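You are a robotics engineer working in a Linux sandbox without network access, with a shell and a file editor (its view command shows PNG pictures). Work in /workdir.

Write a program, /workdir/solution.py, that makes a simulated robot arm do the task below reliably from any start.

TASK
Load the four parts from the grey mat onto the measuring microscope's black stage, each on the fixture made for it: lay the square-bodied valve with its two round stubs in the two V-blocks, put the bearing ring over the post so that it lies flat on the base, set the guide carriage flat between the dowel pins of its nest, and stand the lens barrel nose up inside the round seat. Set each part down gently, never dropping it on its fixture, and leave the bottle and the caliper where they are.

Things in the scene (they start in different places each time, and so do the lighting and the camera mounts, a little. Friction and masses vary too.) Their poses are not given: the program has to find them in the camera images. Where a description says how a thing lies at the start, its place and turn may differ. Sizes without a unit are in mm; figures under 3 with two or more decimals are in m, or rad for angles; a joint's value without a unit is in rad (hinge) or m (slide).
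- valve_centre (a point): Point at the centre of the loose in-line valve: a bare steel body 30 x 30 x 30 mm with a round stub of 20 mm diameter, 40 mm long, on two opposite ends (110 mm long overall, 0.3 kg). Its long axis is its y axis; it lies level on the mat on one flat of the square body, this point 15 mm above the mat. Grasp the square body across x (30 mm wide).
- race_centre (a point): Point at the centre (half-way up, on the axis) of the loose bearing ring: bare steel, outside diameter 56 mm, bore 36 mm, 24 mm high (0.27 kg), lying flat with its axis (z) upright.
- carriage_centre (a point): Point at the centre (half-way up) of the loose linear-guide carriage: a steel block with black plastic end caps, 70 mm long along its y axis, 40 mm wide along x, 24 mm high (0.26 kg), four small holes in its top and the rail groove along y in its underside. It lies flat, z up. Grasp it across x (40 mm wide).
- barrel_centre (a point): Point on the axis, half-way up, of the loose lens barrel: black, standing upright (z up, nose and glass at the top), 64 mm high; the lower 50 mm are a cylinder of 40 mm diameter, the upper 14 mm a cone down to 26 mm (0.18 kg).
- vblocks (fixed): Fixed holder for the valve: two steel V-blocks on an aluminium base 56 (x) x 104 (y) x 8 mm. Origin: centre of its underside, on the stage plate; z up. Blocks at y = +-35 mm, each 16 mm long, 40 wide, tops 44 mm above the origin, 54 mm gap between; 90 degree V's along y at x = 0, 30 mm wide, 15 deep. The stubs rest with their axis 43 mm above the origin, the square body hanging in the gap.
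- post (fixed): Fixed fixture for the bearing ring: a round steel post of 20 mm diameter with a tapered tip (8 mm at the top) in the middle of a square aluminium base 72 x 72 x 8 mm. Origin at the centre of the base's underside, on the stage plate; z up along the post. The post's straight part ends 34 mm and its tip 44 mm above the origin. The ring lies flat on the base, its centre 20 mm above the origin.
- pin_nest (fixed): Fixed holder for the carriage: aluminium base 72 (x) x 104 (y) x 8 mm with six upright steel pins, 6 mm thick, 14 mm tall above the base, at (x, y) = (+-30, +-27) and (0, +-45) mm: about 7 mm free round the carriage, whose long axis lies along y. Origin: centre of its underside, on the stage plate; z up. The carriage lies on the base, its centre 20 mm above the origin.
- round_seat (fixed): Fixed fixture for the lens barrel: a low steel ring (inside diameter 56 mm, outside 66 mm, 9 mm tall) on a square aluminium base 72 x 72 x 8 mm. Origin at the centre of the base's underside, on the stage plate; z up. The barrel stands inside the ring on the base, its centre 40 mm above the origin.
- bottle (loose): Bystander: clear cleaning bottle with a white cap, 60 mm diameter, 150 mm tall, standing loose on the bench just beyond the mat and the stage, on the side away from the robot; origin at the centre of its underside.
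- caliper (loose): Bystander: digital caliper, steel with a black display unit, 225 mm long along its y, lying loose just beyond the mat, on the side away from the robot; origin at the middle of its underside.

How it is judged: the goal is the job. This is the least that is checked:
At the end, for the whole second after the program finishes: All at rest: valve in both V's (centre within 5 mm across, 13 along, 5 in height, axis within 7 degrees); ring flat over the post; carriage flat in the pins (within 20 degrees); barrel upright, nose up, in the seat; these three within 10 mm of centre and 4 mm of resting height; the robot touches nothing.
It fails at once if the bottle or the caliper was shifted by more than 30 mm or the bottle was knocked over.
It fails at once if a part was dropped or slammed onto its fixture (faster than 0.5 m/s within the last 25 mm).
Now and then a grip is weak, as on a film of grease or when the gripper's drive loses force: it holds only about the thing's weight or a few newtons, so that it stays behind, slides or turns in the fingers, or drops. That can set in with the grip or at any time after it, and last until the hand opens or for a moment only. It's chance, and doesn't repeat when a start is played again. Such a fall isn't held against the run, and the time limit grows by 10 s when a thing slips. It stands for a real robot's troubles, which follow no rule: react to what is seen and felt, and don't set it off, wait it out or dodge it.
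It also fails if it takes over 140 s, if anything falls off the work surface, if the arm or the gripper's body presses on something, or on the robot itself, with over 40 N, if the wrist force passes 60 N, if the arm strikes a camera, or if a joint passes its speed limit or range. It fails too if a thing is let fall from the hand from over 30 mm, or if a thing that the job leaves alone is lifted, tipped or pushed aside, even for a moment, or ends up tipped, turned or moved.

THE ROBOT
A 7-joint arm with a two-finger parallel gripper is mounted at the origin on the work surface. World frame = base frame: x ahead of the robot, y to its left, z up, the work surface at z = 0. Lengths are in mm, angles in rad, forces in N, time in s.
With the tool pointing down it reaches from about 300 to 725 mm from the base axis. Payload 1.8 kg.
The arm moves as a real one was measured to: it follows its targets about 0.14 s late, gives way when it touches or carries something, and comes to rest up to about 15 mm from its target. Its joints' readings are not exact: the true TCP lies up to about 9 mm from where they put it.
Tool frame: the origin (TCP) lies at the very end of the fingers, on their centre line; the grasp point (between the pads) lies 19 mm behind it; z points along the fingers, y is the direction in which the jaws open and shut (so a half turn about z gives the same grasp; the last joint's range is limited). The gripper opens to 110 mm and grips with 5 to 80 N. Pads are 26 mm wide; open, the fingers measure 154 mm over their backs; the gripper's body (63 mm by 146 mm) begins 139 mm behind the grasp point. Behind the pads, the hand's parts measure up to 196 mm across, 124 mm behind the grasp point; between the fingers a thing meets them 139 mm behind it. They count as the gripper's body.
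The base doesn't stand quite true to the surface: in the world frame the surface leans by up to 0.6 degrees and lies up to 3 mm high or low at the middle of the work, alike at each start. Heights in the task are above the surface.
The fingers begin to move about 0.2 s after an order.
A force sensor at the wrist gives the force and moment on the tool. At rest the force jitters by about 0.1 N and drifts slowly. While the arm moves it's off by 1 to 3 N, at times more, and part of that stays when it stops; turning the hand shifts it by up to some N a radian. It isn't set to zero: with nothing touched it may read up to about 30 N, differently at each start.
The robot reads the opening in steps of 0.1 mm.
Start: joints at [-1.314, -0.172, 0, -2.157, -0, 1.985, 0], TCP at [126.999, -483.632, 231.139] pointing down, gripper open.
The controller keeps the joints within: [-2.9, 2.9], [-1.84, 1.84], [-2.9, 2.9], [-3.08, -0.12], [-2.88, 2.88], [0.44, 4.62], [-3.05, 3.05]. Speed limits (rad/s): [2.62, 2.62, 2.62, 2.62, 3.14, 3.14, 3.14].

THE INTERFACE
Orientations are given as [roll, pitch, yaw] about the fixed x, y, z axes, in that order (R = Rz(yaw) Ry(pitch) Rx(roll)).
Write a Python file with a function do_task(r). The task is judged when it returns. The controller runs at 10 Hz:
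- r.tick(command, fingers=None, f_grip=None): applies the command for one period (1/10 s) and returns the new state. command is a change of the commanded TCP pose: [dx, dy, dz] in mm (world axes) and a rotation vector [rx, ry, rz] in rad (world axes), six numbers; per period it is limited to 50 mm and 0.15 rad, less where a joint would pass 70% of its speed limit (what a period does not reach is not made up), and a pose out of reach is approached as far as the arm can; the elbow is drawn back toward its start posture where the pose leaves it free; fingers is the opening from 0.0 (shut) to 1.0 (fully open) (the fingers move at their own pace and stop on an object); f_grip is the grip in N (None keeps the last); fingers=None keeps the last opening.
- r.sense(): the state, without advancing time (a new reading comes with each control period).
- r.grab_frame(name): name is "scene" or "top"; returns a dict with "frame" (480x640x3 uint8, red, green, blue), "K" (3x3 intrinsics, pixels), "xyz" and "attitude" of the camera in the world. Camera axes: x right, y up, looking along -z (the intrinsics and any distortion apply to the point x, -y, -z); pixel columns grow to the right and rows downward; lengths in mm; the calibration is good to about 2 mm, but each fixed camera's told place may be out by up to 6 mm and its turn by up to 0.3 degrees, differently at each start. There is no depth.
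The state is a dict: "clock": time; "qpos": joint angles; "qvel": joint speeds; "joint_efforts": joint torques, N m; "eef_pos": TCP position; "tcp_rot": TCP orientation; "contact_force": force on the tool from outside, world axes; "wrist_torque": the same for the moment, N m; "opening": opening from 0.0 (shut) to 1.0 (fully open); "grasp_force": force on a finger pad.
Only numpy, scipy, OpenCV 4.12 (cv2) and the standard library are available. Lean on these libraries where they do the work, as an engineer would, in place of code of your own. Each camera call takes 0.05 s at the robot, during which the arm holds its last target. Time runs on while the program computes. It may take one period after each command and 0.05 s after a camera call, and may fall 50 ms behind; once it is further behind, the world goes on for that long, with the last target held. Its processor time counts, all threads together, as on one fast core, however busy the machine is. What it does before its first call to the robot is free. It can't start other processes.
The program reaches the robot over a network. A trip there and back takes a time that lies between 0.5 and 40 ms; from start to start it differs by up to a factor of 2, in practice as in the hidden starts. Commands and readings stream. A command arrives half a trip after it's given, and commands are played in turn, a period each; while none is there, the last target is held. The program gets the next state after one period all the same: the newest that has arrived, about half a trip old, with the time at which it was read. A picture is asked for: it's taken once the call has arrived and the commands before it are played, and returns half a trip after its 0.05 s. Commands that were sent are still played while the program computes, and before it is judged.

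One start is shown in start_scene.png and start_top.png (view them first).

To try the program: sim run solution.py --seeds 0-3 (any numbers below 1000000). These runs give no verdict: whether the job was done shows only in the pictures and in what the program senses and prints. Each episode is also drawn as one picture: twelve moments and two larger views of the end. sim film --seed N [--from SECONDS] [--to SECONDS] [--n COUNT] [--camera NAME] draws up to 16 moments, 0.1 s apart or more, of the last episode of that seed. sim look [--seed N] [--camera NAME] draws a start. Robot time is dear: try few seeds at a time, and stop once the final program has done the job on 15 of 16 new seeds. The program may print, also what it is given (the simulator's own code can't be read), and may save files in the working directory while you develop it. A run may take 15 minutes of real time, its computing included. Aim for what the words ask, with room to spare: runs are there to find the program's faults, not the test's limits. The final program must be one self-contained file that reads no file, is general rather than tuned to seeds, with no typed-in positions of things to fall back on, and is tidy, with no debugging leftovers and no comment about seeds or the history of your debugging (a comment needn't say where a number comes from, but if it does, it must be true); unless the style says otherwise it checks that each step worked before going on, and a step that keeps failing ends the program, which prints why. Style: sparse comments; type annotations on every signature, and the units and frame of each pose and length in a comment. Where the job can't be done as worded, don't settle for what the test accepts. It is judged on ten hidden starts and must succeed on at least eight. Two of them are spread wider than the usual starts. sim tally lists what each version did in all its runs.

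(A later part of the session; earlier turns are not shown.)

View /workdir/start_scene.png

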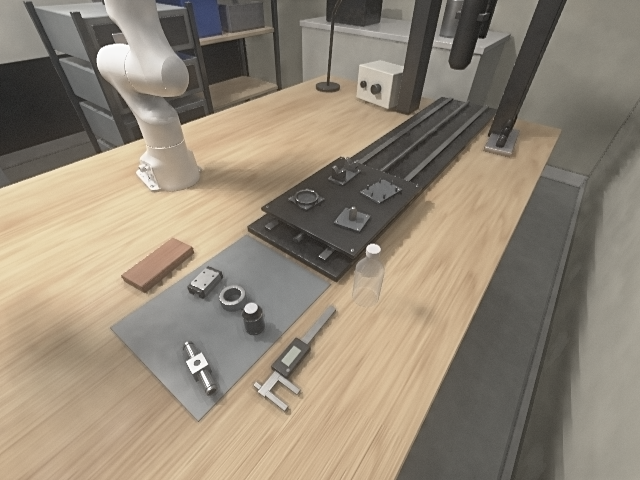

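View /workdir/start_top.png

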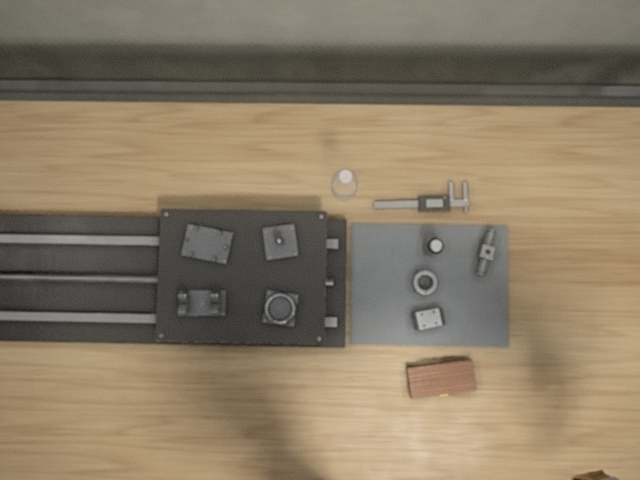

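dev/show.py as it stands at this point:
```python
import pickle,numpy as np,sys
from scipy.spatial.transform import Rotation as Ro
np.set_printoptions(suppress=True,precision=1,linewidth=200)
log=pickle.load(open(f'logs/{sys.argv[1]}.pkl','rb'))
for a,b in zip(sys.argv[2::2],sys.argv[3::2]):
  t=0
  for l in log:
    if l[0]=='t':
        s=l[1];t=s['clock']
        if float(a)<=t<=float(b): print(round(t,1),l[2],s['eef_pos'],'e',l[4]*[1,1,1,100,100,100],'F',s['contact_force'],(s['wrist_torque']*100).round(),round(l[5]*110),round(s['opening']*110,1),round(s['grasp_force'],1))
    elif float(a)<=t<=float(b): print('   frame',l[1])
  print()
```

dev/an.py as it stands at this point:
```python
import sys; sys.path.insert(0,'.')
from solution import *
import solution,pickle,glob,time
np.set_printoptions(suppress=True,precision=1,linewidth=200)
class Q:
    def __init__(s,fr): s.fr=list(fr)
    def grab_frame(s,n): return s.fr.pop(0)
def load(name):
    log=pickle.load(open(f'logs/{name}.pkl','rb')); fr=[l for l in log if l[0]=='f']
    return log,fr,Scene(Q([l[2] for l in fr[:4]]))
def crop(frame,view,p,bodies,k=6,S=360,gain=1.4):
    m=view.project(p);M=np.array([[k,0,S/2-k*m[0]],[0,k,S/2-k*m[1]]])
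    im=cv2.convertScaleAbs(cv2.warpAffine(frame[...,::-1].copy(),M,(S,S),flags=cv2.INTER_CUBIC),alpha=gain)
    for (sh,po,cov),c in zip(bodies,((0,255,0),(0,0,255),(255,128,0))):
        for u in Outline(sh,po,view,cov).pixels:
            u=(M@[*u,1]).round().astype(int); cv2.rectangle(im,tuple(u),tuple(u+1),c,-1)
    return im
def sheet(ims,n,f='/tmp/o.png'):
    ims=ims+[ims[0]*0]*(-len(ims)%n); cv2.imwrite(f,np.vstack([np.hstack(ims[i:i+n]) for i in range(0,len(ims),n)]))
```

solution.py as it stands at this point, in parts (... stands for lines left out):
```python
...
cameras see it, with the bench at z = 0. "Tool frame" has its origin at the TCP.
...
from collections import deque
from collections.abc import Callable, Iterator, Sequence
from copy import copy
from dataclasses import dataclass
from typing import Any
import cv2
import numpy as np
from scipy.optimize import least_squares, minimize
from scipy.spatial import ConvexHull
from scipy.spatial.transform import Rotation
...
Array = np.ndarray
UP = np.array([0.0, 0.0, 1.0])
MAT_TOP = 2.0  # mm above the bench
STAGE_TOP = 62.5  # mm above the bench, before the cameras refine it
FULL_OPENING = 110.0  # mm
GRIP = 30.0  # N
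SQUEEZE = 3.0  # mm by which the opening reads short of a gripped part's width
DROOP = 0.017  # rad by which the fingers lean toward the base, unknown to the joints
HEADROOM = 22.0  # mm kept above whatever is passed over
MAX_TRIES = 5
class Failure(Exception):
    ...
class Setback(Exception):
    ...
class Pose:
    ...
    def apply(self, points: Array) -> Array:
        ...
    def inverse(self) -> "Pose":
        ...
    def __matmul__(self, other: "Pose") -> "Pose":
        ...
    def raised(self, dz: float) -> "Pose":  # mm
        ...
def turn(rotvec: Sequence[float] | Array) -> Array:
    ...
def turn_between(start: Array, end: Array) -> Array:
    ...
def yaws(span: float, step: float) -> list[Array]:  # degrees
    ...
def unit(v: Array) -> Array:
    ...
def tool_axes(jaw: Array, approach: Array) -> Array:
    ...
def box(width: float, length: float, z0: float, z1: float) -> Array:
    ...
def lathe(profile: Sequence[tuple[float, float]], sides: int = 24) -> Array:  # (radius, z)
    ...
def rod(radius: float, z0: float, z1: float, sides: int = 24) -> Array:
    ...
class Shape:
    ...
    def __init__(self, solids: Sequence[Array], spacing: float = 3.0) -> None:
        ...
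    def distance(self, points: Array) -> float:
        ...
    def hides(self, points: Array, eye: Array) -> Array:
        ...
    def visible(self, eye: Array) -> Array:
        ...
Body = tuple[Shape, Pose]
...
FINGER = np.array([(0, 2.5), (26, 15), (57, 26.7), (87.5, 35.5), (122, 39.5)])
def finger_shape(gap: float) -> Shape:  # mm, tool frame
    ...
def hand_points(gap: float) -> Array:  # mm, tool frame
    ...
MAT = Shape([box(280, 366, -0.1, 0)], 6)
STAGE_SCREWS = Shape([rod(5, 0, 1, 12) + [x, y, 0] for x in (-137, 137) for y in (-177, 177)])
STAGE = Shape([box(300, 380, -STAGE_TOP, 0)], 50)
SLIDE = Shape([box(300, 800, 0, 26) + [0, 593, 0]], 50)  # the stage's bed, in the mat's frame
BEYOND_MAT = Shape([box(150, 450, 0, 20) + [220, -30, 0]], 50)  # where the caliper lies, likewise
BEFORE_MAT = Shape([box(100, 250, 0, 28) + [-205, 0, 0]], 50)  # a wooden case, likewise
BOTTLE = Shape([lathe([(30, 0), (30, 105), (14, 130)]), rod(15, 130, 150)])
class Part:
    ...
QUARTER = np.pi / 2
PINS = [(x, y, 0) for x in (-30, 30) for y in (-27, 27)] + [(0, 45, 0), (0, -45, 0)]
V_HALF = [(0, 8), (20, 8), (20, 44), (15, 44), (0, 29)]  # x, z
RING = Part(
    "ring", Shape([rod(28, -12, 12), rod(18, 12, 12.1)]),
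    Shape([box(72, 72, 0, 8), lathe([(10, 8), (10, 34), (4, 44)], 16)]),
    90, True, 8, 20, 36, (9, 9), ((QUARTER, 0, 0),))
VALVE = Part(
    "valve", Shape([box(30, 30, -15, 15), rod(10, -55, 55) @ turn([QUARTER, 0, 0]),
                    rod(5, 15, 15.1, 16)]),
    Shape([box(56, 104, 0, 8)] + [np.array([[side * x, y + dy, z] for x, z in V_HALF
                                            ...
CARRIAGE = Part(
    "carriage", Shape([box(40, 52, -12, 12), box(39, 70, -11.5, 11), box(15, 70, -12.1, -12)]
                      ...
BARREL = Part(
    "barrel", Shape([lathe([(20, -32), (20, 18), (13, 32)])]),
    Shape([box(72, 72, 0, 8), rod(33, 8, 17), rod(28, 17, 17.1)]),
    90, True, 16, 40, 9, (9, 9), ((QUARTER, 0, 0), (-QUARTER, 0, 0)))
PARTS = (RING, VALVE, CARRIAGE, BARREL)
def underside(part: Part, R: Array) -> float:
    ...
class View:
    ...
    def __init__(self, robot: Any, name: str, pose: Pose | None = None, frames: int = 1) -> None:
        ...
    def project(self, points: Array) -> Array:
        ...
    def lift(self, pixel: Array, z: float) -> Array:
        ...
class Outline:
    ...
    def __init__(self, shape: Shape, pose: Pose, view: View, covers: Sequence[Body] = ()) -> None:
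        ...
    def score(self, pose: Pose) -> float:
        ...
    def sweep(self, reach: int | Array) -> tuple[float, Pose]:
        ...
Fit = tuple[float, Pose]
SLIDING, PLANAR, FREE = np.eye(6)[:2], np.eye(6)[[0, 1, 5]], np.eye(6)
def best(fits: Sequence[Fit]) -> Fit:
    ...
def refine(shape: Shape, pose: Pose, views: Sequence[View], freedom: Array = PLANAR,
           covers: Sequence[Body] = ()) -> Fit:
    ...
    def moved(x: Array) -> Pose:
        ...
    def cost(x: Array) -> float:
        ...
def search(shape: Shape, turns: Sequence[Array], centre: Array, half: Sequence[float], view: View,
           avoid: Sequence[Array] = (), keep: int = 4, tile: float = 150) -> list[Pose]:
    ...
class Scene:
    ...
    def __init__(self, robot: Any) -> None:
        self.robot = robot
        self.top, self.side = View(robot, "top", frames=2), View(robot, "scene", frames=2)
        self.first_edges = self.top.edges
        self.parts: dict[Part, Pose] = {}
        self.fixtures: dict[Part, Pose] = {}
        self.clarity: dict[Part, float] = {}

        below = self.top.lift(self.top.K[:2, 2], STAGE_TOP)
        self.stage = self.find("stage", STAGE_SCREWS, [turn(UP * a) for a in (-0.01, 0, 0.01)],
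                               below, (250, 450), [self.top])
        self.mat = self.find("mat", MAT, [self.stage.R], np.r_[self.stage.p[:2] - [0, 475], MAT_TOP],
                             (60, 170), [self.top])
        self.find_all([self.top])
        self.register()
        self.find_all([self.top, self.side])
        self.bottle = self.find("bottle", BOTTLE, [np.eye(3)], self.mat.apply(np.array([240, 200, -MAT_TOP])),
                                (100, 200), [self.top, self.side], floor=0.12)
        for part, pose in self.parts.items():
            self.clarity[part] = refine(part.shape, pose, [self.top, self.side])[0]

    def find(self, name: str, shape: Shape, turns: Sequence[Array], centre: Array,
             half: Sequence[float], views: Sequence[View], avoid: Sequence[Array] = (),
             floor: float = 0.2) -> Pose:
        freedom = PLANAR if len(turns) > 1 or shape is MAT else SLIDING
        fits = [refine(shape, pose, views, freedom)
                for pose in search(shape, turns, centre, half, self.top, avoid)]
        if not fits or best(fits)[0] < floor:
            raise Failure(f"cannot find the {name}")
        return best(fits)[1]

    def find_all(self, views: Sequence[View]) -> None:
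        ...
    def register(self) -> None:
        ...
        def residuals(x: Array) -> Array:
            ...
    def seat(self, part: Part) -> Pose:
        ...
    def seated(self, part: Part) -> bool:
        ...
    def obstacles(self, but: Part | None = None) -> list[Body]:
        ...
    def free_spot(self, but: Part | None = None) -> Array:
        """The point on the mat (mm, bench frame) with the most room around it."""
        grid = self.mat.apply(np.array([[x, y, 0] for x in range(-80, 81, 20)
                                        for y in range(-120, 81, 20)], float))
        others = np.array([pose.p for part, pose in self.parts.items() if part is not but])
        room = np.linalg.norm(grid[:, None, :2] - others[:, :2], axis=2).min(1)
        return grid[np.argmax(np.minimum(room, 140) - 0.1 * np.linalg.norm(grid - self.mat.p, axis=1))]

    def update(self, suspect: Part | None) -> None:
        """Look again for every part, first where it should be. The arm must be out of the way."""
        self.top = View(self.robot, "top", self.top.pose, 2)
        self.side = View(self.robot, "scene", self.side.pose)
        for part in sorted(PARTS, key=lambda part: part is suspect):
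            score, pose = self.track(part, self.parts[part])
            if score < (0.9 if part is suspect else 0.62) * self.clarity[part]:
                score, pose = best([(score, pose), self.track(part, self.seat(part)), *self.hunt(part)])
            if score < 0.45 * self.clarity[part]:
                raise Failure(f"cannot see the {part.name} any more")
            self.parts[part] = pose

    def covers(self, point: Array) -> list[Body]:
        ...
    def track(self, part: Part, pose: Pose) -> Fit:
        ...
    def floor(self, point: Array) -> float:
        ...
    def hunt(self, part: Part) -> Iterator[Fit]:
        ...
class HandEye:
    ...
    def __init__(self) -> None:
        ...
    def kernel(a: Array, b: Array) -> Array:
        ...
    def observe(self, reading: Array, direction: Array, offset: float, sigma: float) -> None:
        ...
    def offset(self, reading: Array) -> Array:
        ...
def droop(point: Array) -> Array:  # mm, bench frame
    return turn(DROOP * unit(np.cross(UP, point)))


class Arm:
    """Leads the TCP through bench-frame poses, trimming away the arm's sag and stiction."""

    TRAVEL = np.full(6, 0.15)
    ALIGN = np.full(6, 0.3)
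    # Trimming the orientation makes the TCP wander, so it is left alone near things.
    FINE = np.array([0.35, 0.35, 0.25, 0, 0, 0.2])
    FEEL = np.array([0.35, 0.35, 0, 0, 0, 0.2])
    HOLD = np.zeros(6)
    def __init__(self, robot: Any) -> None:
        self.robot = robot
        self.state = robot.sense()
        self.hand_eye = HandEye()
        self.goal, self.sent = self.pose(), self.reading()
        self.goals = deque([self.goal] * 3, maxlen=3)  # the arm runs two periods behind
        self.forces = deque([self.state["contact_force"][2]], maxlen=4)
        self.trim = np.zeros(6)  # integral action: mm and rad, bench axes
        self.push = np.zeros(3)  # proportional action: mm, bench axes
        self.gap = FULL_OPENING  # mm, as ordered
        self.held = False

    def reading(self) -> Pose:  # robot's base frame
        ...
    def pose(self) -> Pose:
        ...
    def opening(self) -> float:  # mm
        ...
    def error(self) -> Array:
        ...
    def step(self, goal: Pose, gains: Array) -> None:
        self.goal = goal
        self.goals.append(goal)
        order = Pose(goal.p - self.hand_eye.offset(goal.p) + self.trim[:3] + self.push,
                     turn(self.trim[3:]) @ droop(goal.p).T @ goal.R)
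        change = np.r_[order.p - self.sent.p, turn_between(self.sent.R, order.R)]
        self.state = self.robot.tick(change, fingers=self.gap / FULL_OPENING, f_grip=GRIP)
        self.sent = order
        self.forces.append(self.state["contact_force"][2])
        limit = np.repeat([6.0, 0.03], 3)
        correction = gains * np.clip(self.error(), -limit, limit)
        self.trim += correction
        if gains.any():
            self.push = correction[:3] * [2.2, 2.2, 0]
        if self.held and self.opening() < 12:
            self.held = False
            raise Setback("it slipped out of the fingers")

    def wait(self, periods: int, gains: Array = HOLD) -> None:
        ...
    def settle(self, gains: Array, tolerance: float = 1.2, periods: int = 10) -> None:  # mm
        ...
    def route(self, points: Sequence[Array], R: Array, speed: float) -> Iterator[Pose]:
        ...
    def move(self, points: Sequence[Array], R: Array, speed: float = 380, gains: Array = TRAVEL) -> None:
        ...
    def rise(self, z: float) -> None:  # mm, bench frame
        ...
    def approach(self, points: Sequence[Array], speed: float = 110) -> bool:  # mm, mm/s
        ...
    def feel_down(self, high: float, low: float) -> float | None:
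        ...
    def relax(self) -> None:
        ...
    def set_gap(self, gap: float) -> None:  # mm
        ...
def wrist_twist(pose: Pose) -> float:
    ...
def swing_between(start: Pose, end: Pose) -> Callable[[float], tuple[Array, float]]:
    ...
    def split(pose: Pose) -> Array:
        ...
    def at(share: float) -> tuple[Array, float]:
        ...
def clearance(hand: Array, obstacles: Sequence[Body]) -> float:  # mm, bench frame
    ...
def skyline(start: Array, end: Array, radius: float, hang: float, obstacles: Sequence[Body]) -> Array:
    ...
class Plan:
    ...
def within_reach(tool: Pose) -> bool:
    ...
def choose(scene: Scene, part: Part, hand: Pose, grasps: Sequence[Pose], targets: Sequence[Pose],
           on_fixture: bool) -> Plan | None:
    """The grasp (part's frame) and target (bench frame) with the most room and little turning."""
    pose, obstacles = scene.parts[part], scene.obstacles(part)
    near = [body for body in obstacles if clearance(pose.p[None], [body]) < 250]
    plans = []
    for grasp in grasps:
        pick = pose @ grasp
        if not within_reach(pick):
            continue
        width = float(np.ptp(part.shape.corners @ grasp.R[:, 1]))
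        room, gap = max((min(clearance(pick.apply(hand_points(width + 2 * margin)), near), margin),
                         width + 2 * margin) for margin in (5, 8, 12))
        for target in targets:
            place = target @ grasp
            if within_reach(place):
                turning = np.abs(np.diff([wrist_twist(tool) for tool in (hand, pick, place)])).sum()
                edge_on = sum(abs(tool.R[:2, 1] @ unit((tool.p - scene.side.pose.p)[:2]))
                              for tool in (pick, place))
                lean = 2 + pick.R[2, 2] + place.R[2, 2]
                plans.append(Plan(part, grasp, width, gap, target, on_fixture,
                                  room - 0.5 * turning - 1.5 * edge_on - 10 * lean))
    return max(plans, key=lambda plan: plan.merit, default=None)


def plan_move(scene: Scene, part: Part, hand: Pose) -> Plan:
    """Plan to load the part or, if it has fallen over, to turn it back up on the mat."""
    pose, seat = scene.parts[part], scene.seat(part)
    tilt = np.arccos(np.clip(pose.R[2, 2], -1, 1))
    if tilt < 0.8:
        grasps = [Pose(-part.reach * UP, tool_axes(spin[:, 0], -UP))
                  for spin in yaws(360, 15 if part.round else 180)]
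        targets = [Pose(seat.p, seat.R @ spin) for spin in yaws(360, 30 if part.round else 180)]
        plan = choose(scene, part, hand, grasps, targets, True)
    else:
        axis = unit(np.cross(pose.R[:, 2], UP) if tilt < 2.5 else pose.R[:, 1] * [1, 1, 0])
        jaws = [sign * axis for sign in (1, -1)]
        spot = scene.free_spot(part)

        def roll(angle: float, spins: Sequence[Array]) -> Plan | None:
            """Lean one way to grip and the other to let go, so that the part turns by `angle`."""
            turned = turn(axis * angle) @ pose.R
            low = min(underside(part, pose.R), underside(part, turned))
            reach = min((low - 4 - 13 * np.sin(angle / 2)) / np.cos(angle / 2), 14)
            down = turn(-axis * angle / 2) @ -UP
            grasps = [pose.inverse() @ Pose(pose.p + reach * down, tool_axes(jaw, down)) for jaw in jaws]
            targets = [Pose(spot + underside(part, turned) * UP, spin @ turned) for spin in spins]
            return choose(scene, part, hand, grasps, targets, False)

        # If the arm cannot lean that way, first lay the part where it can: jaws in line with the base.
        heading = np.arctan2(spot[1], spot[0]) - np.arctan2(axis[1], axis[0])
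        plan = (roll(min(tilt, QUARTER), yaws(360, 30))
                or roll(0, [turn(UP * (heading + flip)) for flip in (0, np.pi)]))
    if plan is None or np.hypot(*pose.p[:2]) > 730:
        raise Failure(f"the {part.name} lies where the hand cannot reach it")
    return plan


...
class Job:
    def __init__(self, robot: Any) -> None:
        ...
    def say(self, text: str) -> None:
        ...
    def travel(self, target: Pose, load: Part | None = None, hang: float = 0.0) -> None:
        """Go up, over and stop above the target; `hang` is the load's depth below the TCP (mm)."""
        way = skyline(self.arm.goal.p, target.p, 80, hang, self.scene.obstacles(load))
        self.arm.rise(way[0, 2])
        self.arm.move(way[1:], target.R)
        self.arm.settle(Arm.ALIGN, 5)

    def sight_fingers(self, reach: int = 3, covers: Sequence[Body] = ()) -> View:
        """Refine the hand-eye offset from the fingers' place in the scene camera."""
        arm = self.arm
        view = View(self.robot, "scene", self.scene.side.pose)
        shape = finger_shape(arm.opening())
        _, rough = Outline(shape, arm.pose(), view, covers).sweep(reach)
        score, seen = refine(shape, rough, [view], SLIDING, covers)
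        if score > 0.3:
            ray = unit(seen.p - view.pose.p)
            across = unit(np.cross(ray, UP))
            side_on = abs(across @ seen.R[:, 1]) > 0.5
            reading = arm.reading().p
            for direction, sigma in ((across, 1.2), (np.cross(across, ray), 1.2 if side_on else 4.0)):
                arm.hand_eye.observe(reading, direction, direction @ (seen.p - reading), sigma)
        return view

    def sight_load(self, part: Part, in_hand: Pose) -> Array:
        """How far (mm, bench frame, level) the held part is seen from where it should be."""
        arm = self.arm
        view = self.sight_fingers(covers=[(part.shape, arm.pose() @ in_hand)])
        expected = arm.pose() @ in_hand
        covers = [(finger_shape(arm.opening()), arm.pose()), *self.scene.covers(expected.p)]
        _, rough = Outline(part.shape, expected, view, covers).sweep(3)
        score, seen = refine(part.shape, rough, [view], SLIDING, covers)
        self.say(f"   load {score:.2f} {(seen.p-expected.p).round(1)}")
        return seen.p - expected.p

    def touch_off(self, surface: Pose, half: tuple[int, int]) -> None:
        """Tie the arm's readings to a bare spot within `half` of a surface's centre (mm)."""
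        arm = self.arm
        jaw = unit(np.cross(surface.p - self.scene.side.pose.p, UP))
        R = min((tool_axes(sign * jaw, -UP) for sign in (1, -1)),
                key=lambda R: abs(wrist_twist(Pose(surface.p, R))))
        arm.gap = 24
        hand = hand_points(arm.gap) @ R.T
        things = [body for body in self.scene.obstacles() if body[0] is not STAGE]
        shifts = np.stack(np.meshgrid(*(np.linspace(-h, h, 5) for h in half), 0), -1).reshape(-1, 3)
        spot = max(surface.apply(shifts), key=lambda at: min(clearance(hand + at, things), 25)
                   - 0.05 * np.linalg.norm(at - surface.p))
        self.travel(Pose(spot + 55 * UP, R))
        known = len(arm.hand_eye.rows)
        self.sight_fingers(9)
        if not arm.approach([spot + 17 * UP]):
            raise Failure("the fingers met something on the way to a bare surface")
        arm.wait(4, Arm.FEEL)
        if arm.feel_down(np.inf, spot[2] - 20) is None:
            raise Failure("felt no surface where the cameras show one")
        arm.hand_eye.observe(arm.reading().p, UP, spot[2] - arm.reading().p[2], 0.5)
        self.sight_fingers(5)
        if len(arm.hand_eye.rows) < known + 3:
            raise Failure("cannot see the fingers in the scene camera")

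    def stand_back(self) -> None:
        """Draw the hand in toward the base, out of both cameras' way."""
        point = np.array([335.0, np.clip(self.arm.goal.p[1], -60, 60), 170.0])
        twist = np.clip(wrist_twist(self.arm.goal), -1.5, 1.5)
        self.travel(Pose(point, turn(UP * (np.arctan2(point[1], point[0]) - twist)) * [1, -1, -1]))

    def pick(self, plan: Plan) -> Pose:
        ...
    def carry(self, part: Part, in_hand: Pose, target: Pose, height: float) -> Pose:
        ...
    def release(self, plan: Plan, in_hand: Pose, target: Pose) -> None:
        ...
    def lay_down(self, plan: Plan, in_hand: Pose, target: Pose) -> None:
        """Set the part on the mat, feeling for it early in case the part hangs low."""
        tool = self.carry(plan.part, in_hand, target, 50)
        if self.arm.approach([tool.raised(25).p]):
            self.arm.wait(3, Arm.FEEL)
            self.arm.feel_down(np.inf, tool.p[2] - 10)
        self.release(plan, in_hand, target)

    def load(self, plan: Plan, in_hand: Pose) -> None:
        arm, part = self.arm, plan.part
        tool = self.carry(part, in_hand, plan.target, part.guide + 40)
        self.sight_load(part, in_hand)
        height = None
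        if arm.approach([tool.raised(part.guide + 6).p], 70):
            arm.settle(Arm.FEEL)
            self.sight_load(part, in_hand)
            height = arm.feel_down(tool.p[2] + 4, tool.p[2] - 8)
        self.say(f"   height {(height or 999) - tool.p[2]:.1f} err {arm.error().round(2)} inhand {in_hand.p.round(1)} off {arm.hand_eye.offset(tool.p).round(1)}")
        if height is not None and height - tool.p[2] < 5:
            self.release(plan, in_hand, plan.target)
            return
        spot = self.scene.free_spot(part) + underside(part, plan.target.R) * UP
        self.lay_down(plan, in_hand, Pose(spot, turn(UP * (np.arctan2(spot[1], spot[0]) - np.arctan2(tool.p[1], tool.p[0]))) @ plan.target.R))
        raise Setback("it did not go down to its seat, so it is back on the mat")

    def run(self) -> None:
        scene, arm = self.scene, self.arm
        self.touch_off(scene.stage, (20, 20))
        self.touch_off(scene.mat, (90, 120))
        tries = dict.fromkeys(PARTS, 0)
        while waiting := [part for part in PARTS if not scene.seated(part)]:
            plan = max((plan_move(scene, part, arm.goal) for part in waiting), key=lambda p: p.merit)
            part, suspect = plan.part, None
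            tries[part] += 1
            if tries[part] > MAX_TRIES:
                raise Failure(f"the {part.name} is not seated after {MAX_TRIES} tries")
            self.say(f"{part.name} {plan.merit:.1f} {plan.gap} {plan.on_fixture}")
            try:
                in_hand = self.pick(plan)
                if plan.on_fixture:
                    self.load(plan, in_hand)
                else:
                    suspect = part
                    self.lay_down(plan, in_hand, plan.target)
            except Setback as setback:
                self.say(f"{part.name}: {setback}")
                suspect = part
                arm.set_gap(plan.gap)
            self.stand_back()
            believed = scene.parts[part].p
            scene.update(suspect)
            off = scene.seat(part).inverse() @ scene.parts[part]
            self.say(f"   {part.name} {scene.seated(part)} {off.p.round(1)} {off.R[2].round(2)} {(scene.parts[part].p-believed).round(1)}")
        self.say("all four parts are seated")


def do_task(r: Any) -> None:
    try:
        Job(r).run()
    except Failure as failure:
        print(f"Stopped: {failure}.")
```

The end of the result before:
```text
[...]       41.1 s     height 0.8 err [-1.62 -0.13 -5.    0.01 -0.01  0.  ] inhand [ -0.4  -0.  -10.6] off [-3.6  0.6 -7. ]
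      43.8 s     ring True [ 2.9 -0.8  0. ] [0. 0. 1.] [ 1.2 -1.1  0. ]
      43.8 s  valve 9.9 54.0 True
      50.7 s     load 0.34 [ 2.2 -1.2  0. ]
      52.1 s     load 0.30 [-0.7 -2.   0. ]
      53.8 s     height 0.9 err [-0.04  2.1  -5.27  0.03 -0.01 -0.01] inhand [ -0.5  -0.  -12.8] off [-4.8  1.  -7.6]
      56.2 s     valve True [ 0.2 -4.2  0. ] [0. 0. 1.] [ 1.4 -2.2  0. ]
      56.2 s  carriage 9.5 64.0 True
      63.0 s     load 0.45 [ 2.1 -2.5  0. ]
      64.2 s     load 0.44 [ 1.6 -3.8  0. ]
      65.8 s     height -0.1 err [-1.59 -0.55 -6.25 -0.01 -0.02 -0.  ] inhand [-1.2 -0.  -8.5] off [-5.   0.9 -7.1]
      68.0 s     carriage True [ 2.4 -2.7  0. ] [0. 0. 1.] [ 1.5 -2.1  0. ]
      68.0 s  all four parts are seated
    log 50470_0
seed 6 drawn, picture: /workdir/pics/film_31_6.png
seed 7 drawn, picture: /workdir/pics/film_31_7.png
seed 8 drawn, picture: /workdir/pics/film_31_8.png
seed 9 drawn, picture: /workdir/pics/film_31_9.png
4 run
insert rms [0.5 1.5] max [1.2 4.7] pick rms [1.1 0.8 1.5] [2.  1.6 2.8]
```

```bash
cd /workdir; python3 dev/show.py 49123_0 37 41.2 | cut -c1-100
```

```text
37.0 [581.7 337.2 148.2] [588.3 334.9 154. ] e [ 1.2  6.9  2.9  0.  -0.5  1.3] F [ 1.3 -5.1 -2.2] [-
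37.1 [581.7 337.2 148.2] [589.3 336.4 154.9] e [-1.3  5.8  1.7  0.2 -0.2  0.7] F [ 1.2 -5.1 -2.2] [-
   frame scene
37.3 [581.7 337.2 146.8] [588.3 339.3 155. ] e [-2.   4.3  0.8  0.5  0.2  0.2] F [ 0.4 -4.5 -2.3] [-
37.4 [581.7 337.2 142.9] [587.9 339.8 154.6] e [-1.   1.4  0.7  0.8  0.5 -0.4] F [ 0.5 -4.3 -2.3] [-
37.5 [581.7 337.2 137.5] [588.3 338.6 153.9] e [-0.6  1.  -0.4  1.1  0.5 -0.6] F [ 0.6 -4.3 -2.4] [-
37.6 [581.7 337.2 131.2] [588.8 336.6 151.6] e [-1.   2.2 -3.4  1.5  0.6 -0.7] F [ 0.6 -5.2 -1.7] [-
37.7 [581.7 337.2 125. ] [589.3 335.8 147.5] e [-1.5  4.2 -6.7  2.   0.5 -0.6] F [ 1.3 -4.7 -1.7] [-
37.8 [581.7 337.2 119.6] [589.5 337.5 141.5] e [-2.   5.  -8.8  2.4  0.4 -0.6] F [ 1.2 -4.5 -1.6] [-
37.9 [581.7 337.2 115.7] [588.9 340.6 134.4] e [-2.2  3.3 -9.1  2.4  0.4 -0.8] F [ 0.2 -4.4 -0.6] [-
38.0 [581.7 337.2 114.2] [587.8 342.9 127.6] e [-1.6  0.2 -7.4  2.4  0.3 -1.1] F [ 0.8 -4.6 -1.8] [ 
38.1 [581.7 337.2 114.2] [587.  342.9 122.8] e [-0.4 -2.1 -4.5  2.4  0.2 -1.3] F [ 0.4 -4.1 -2.5] [-
38.2 [581.7 337.2 114.2] [587.2 340.9 120.8] e [ 0.4 -2.2 -1.2  2.4  0.  -1.1] F [ 0.3 -3.9 -2.1] [-
38.3 [581.7 337.2 114.2] [588.7 338.7 120.4] e [ 0.1 -0.1  0.8  2.5 -0.  -0.7] F [ 1.  -4.9 -1.6] [-
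38.4 [581.7 337.2 114.2] [589.5 337.7 120.3] e [-1.3  2.1  1.2  2.6 -0.  -0.1] F [ 0.6 -5.1 -2.6] [-
38.5 [581.7 337.2 114.2] [589.  338.8 120.1] e [-2.2  3.1  1.4  2.6  0.1  0.2] F [ 0.8 -4.8 -2.7] [-
38.6 [581.7 337.2 114.2] [587.5 341.3 119.9] e [-1.6  2.   1.6  2.6  0.1  0.3] F [ 1.1 -4.9 -2.5] [-
   frame scene
38.8 [581.7 337.2 112. ] [585.8 344.3 119.6] e [ 0.  -0.2  2.   2.5  0.   0. ] F [ 0.7 -4.4 -2.3] [-
38.9 [581.7 337.2 109.8] [586.3 343.8 119.5] e [ 1.8 -3.2  2.2  2.5  0.  -0.3] F [ 0.4 -4.3 -2.6] [-
39.0 [581.7 337.2 107.6] [588.  341.4 119.1] e [ 1.3 -2.6  0.1  2.6  0.1 -0.1] F [ 0.4 -4.6 -2.3] [-
39.1 [581.7 337.2 105.4] [589.5 338.7 117.9] e [-0.4 -0.3 -1.7  2.6  0.2  0.3] F [ 1.2 -5.  -2.3] [-
39.2 [581.7 337.2 103.2] [589.7 337.5 116.1] e [-2.   2.5 -2.7  2.6  0.3  0.5] F [ 1.1 -5.2 -1.4] [-
39.3 [581.7 337.2 101. ] [588.1 339.  114. ] e [-2.1  3.6 -3.   2.6  0.3  0.6] F [ 0.7 -4.9 -1.8] [-
39.4 [581.7 337.2  98.8] [585.9 341.9 112. ] e [-0.6  2.2 -3.2  2.6  0.3  0.4] F [ 0.2 -4.5 -1.7] [-
39.5 [581.7 337.2  96.6] [584.6 344.2 109.9] e [ 1.7 -0.8 -3.3  2.6  0.2 -0. ] F [ 0.5 -4.3 -2.3] [ 
39.6 [581.7 337.2  94.4] [585.2 343.9 107.8] e [ 3.  -3.  -3.5  2.6  0.2 -0.3] F [-0.4 -4.3 -2.4] [ 
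39.7 [581.7 337.2  92.2] [587.3 341.4 105.6] e [ 2.4 -2.8 -3.6  2.6  0.2 -0.2] F [ 0.4 -5.5 -2.2] [-
39.8 [581.7 337.2  90. ] [589.5 338.4 103.2] e [ 0.3 -0.2 -3.5  2.6  0.3  0.1] F [ 0.8 -6.  -1.7] [-
39.9 [581.7 337.2  87.8] [590.3 337.4 100.8] e [-2.   2.8 -3.4  2.7  0.3  0.2] F [ 0.5 -5.4 -2.3] [-
40.0 [581.7 337.2  85.6] [589.1 339.2  98.5] e [-2.7  3.8 -3.2  2.7  0.3  0.4] F [ 1.1 -5.2 -2.4] [-
40.1 [581.7 337.2  83.4] [586.7 342.5  96.3] e [-1.5  2.  -3.1  2.6  0.3  0.1] F [ 0.6 -5.  -1.7] [-
40.2 [581.7 337.2  81.2] [585.  344.9  94.2] e [ 0.9 -1.4 -3.1  2.5  0.2 -0.3] F [ 0.  -3.1 -2.1] [ 
40.3 [581.7 337.2  79. ] [585.1 344.5  92.2] e [ 2.6 -3.8 -3.2  2.5  0.2 -0.7] F [ 0.1 -4.1 -2.1] [ 
40.4 [581.7 337.2  76.8] [587.1 341.5  90.1] e [ 2.5 -3.4 -3.4  2.5  0.2 -0.5] F [ 0.6 -6.1 -2.6] [-
40.5 [581.7 337.2  74.6] [589.3 338.2  87.9] e [ 0.5 -0.3 -3.5  2.6  0.3 -0.1] F [ 1.1 -5.6 -2.4] [-
40.6 [581.7 337.2  72.4] [590.2 337.2  85.7] e [-1.7  3.  -3.6  2.7  0.3  0.2] F [ 0.8 -5.2 -2.9] [-
40.7 [581.7 337.2  70.2] [589.2 339.1  83.3] e [-2.5  4.  -3.5  2.7  0.3  0.4] F [ 0.3 -5.4 -2.7] [-
40.8 [581.7 337.2  68. ] [587.7 342.4  82.1] e [-1.6  2.1 -3.4  2.6  0.3  0.2] F [ 0.3 -5.1  1.8] [-
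40.9 [581.7 337.2  68. ] [587.4 344.8  82.3] e [-0.1 -1.3 -4.4  2.5  0.4 -0.3] F [ 0.6 -4.9  0.4] [-
41.0 [581.7 337.2  68. ] [587.4 344.9  82.2] e [ 0.2 -3.6 -6.7  2.4  0.6 -0.6] F [ 0.5 -4.5  0.4] [ 
41.1 [581.7 337.2  73.7] [587.6 344.5  82.2] e [ 0.2 -3.7 -6.7  2.3  0.6 -0.4] F [ 0.2 -4.5  0.3] [ 
41.2 [581.7 337.2  73.7] [587.8 344.2  82.2] e [ 0.  -3.4 -6.7  2.2  0.5 -0.1] F [ 0.3 -4.5  1. ] [
```

```bash
cd /workdir; python3 - <<'E'
s=open('solution.py').read()
def rep(a,b,n=1):
    global s
    assert s.count(a)>=1,a
    s=s.replace(a,b)
def between(a,b,new):
    global s
    i=s.index(a); j=s.index(b,i); s=s[:i]+new+s[j:]
rep('''            self.push = correction[:3] * [2.2, 2.2, 0]
''','''            outward = unit(goal.p * [1, 1, 0])
            self.push = 2.2 * (correction[:3] @ outward) * outward
''')
rep("# proportional action: mm, bench axes","# proportional action, radial only as sideways it rings: mm")
rep("[0.35, 0.35, 0.25, 0, 0, 0.2]","[0.3, 0.3, 0.25, 0, 0, 0.2]")
rep("[0.35, 0.35, 0, 0, 0, 0.2]","[0.3, 0.3, 0, 0, 0, 0.2]")
between('    def sight_load','    def touch_off','')
rep("covers: Sequence[Body] = ()) -> View:","covers: Sequence[Body] = ()) -> bool:")
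rep('''        if score > 0.3:
            ray = unit(seen.p - view.pose.p)
            across = unit(np.cross(ray, UP))
            side_on = abs(across @ seen.R[:, 1]) > 0.5
            reading = arm.reading().p
            for direction, sigma in ((across, 1.2), (np.cross(across, ray), 1.2 if side_on else 4.0)):
                arm.hand_eye.observe(reading, direction, direction @ (seen.p - reading), sigma)
        return view
''','''        reading = arm.reading().p
        if score < 0.27 or np.linalg.norm(view.project(seen.p) - view.project(arm.pose().p)) > reach + 1:
            return False
        ray = unit(seen.p - view.pose.p)
        across = unit(np.cross(ray, UP))
        side_on = abs(across @ seen.R[:, 1]) > 0.5
        for direction, sigma in ((across, 1.2), (np.cross(across, ray), 1.2 if side_on else 4.0)):
            arm.hand_eye.observe(reading, direction, direction @ (seen.p - reading), sigma)
        return True
''')
rep('''        known = len(arm.hand_eye.rows)
        self.sight_fingers(9)
''','''        seen = self.sight_fingers(9)
''')
rep('''        self.sight_fingers(5)
        if len(arm.hand_eye.rows) < known + 3:
''','''        if not (self.sight_fingers(9) or seen):
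''')
between('    def stand_back','    def pick','''    def look(self, suspect: Part | None) -> None:
        """Draw the hand in toward the base, out of both cameras' way, and find all the parts."""
        for point in ([335.0, np.clip(self.arm.goal.p[1], -60, 60), 170.0], [150.0, -380.0, 200.0]):
            yaw = np.arctan2(point[1], point[0]) - np.clip(wrist_twist(self.arm.goal), -1.5, 1.5)
            self.travel(Pose(np.array(point), turn(UP * yaw) * [1, -1, -1]))
            missing = self.scene.update(suspect)
            if missing is None:
                return
        raise Failure(f"cannot see the {missing.name} any more")

''')
rep('''    def update(self, suspect: Part | None) -> None:
        """Look again for every part, first where it should be. The arm must be out of the way."""''','''    def update(self, suspect: Part | None) -> Part | None:
        """Look again for every part, first where it should be; returns one that is not found."""''')
rep('''                raise Failure(f"cannot see the {part.name} any more")
            self.parts[part] = pose
''','''                return part
            self.parts[part] = pose
        return None
''')
between('    def load(self','def do_task','''    def load(self, plan: Plan, in_hand: Pose) -> None:
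        arm, part = self.arm, plan.part
        tool = self.carry(part, in_hand, plan.target, part.guide + 40)
        self.sight_fingers(covers=[(part.shape, arm.pose() @ in_hand)])
        if arm.approach([tool.raised(part.guide + 6).p], 70):
            arm.settle(Arm.FEEL)
            self.sight_fingers(covers=[(part.shape, arm.pose() @ in_hand)])
            height = arm.feel_down(tool.p[2] + 4, tool.p[2] - 8)
            if height is not None and height < tool.p[2] + 5:
                self.release(plan, in_hand, plan.target)
                return
        # Caught on the fixture, or shifted in the fingers: letting go here could drop it.
        spot = self.scene.free_spot(part) + underside(part, plan.target.R) * UP
        swing = np.arctan2(spot[1], spot[0]) - np.arctan2(tool.p[1], tool.p[0])
        arm.rise(tool.p[2] + part.guide + 60)
        self.lay_down(plan, in_hand, Pose(spot, turn(UP * swing) @ plan.target.R))
        raise Setback("it did not go down to its seat, so it is back on the mat")

    def attempt(self, plan: Plan) -> bool:
        """Carry out a plan; True if the part was felt to reach its seat."""
        try:
            in_hand = self.pick(plan)
            if plan.on_fixture:
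                self.load(plan, in_hand)
            else:
                self.say(f"{plan.part.name}: it has fallen over; turning it on the mat")
                self.lay_down(plan, in_hand, plan.target)
        except Setback as setback:
            self.say(f"{plan.part.name}: {setback}")
            self.arm.set_gap(plan.gap)
            return False
        return plan.on_fixture

    def run(self) -> None:
        scene = self.scene
        self.touch_off(scene.stage, (20, 20))
        self.touch_off(scene.mat, (90, 120))
        tries = dict.fromkeys(PARTS, 0)
        while waiting := [part for part in PARTS if not scene.seated(part)]:
            plans = [plan for part in waiting if (plan := plan_move(scene, part, self.arm.goal))]
            if not plans:
                raise Failure(f"the {waiting[0].name} lies where the hand cannot reach it")
            plan = max(plans, key=lambda plan: plan.merit - 4 * tries[plan.part])
            part = plan.part
            tries[part] += 1
            if tries[part] > MAX_TRIES:
                raise Failure(f"the {part.name} is not seated after {MAX_TRIES} tries")
            self.look(None if self.attempt(plan) else part)
            if scene.seated(part):
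                off = np.linalg.norm((scene.parts[part].p - scene.seat(part).p)[:2])
                self.say(f"{part.name}: seated, {off:.1f} mm off centre")
        self.say("all four parts are seated")


''')
rep('''    if plan is None or np.hypot(*pose.p[:2]) > 730:
        raise Failure(f"the {part.name} lies where the hand cannot reach it")
    return plan
''','''    return plan if 290 < np.hypot(*pose.p[:2]) < 760 else None
''')
rep("def plan_move(scene: Scene, part: Part, hand: Pose) -> Plan:","def plan_move(scene: Scene, part: Part, hand: Pose) -> Plan | None:")
between("    pose, obstacles = scene.parts[part], scene.obstacles(part)","    return max(plans, key=lambda plan: plan.merit, default","""    pose, obstacles = scene.parts[part], scene.obstacles(part)
    at_pick = [body for body in obstacles if clearance(pose.p[None], [body]) < 250]
    at_place = [body for body in obstacles if body[0] not in (STAGE, part.fixture) or not on_fixture]
    place_room: dict[tuple[float, ...], float] = {}
    plans = []
    for grasp in grasps:
        pick = pose @ grasp
        if not within_reach(pick):
            continue
        width = float(np.ptp(part.shape.corners @ grasp.R[:, 1]))
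        hands = {margin: hand_points(width + 2 * margin) for margin in (5, 8, 12)}
        room, margin = max((min(clearance(pick.apply(points), at_pick), margin), margin)
                           for margin, points in hands.items())
        for target in targets:
            place = target @ grasp
            if not within_reach(place):
                continue
            key = tuple(place.R.round(2).flat)
            if key not in place_room:
                place_room[key] = clearance(place.apply(hands[8]), at_place)
            turning = np.abs(np.diff([wrist_twist(tool) for tool in (hand, pick, place)])).sum()
            edge_on = sum(abs(tool.R[:2, 1] @ unit((tool.p - scene.side.pose.p)[:2]))
                          for tool in (pick, place))
            lean = 2 + pick.R[2, 2] + place.R[2, 2]
            merit = room + min(place_room[key], 8) - 0.5 * turning - 1.5 * edge_on - 10 * lean
            plans.append(Plan(part, grasp, width, width + 2 * margin, target, on_fixture, merit))
""")
rep("floor: float = 0.2)","floor: float = 0.15)")
rep("(100, 200), [self.top, self.side], floor=0.12)","(130, 250), [self.top, self.side], floor=0.1)")
rep("np.array([240, 200, -MAT_TOP])","np.array([270, 200, -MAT_TOP])")
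open('solution.py','w').write(s)
E
cat > dev/t13.py <<'E'
from an import *
for name in sys.argv[1:]:
    log,fr,sc=load(name); first=dict(sc.parts); v0=sc.top,sc.side
    sc.parts={p:Pose(*fr[-1][3]['parts'][p.name]) for p in PARTS}
    sc.robot=Q([l[2] for l in fr[-3:]]); sc.update(None)
    for stage in (1,0):
        if not stage: sc.first_edges=sc.top.edges; sc.top,sc.side=v0; sc.parts=first
        for p in PARTS:
            t=time.process_time(); h=sorted(sc.hunt(p),key=lambda f:-f[0]); t=time.process_time()-t
            ok=lambda q: np.linalg.norm(q.p-sc.parts[p].p)<4 and q.R[2,2]>.95
            good=[s for s,q in h if ok(q)]+[0]; bad=[(s,q) for s,q in h if not ok(q)]
            print(name,stage,p.name,f'{t:.1f}s good {good[0]/sc.clarity[p]:.2f} bad {bad[0][0]/sc.clarity[p]:.2f}',bad[0][1].p-sc.parts[p].p,bad[0][1].R[2], '' if ok(h[0][1]) else 'WRONG')
E
for n in 53150_0 49123_0 52633_0 50470_0; do OMP_NUM_THREADS=1 python3 dev/t13.py $n > /tmp/r_$n.log & done; wait; cat /tmp/r_*_0.log
```

```text
49123_0 1 ring 0.6s good 0.83 bad 0.77 [ 0.9  1.5 -8. ] [0. 0. 1.] 
49123_0 1 valve 0.5s good 0.94 bad 0.60 [ -1.5   3.  -28. ] [0. 0. 1.] 
49123_0 1 carriage 2.0s good 0.85 bad 0.68 [-150.7  362.6  -34.5] [1. 0. 0.] 
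49123_0 1 barrel 0.9s good 0.89 bad 0.59 [ -79.1 -220.3  -70.6] [-0.1 -1.   0. ] 
49123_0 0 ring 0.6s good 1.00 bad 0.63 [-36.4 652.1  68.9] [ 0.2 -0.2  1. ] 
49123_0 0 valve 0.5s good 0.99 bad 0.44 [ 97.1 390.7  62.5] [-0.2 -0.1  1. ] 
49123_0 0 carriage 2.0s good 0.97 bad 0.65 [-136.8  677.7   33.9] [1. 0. 0.] 
49123_0 0 barrel 0.9s good 1.00 bad 0.57 [-171.1  684.8   40.6] [ 0.1  1.  -0.1] 
50470_0 1 ring 0.5s good 1.26 bad 0.58 [  36.2 -191.2    7.3] [ 0.3  0.9 -0.1] 
50470_0 1 valve 0.5s good 1.08 bad 0.68 [  3.5   2.6 -29.1] [-0.1 -0.   1. ] 
50470_0 1 carriage 2.0s good 0.80 bad 0.84 [-0.2  1.3 -4.3] [0.  0.1 1. ] WRONG
50470_0 1 barrel 0.9s good 0.00 bad 0.84 [-0.2 -1.6  4. ] [0. 0. 1.] WRONG
50470_0 0 ring 0.6s good 1.00 bad 0.72 [119.4 663.   60.6] [0. 0. 1.] 
50470_0 0 valve 0.5s good 1.00 bad 0.82 [ 1.5 -0.4  4. ] [0. 0. 1.] 
50470_0 0 carriage 1.9s good 1.00 bad 0.68 [140.3 130.7  33.9] [-1.  0.  0.] 
50470_0 0 barrel 1.0s good 1.00 bad 0.60 [-16.5 636.4  35.6] [0.2 1.  0.1] 
52633_0 1 ring 0.5s good 0.98 bad 0.86 [-2.2  2.9 -4. ] [0. 0. 1.] 
52633_0 1 valve 0.5s good 0.82 bad 0.76 [ 0.3 -0.4  4. ] [0. 0. 1.] 
52633_0 1 carriage 2.0s good 0.75 bad 0.69 [-3.8  6.5 -7.9] [0. 0. 1.] 
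52633_0 1 barrel 0.9s good 0.69 bad 0.84 [ 6.3 -2.8  0.6] [ 0.2 -0.1  1. ] WRONG
52633_0 0 ring 0.6s good 1.00 bad 0.58 [ 66.6 373.4  60.4] [0. 0. 1.] 
52633_0 0 valve 0.5s good 1.01 bad 0.40 [  7.  595.2  60.4] [0. 0. 1.] 
52633_0 0 carriage 2.0s good 1.00 bad 0.81 [ 2.1 -1.   4. ] [0. 0. 1.] 
52633_0 0 barrel 1.0s good 1.00 bad 0.59 [ 25.6 592.8  38.8] [ 0.1 -1.   0. ] 
53150_0 1 ring 0.5s good 1.04 bad 0.53 [ 137.  -290.8  -34.1] [-0.   1.   0.1] 
53150_0 1 valve 0.5s good 0.89 bad 0.54 [ 17.1   3.5 -25.4] [-0.3 -0.1  0.9] 
53150_0 1 carriage 2.0s good 0.71 bad 0.73 [  -0.2 -318.3  -34.3] [-1.  0.  0.] WRONG
53150_0 1 barrel 1.0s good 0.82 bad 0.44 [ 2.8 -6.   6.6] [ 0.1 -1.   0.1] 
53150_0 0 ring 0.6s good 1.00 bad 0.65 [ 11.1 508.2  50.6] [-0.3  0.3  0.9] 
53150_0 0 valve 0.5s good 1.00 bad 0.34 [-11.6 514.9  76.3] [0. 0. 1.] 
53150_0 0 carriage 1.9s good 0.99 bad 0.74 [ 78.1 185.7  33.9] [-1.  0.  0.] 
53150_0 0 barrel 0.9s good 1.00 bad 0.42 [181.3 413.1  41.6] [ 0.1 -1.   0.1]
```

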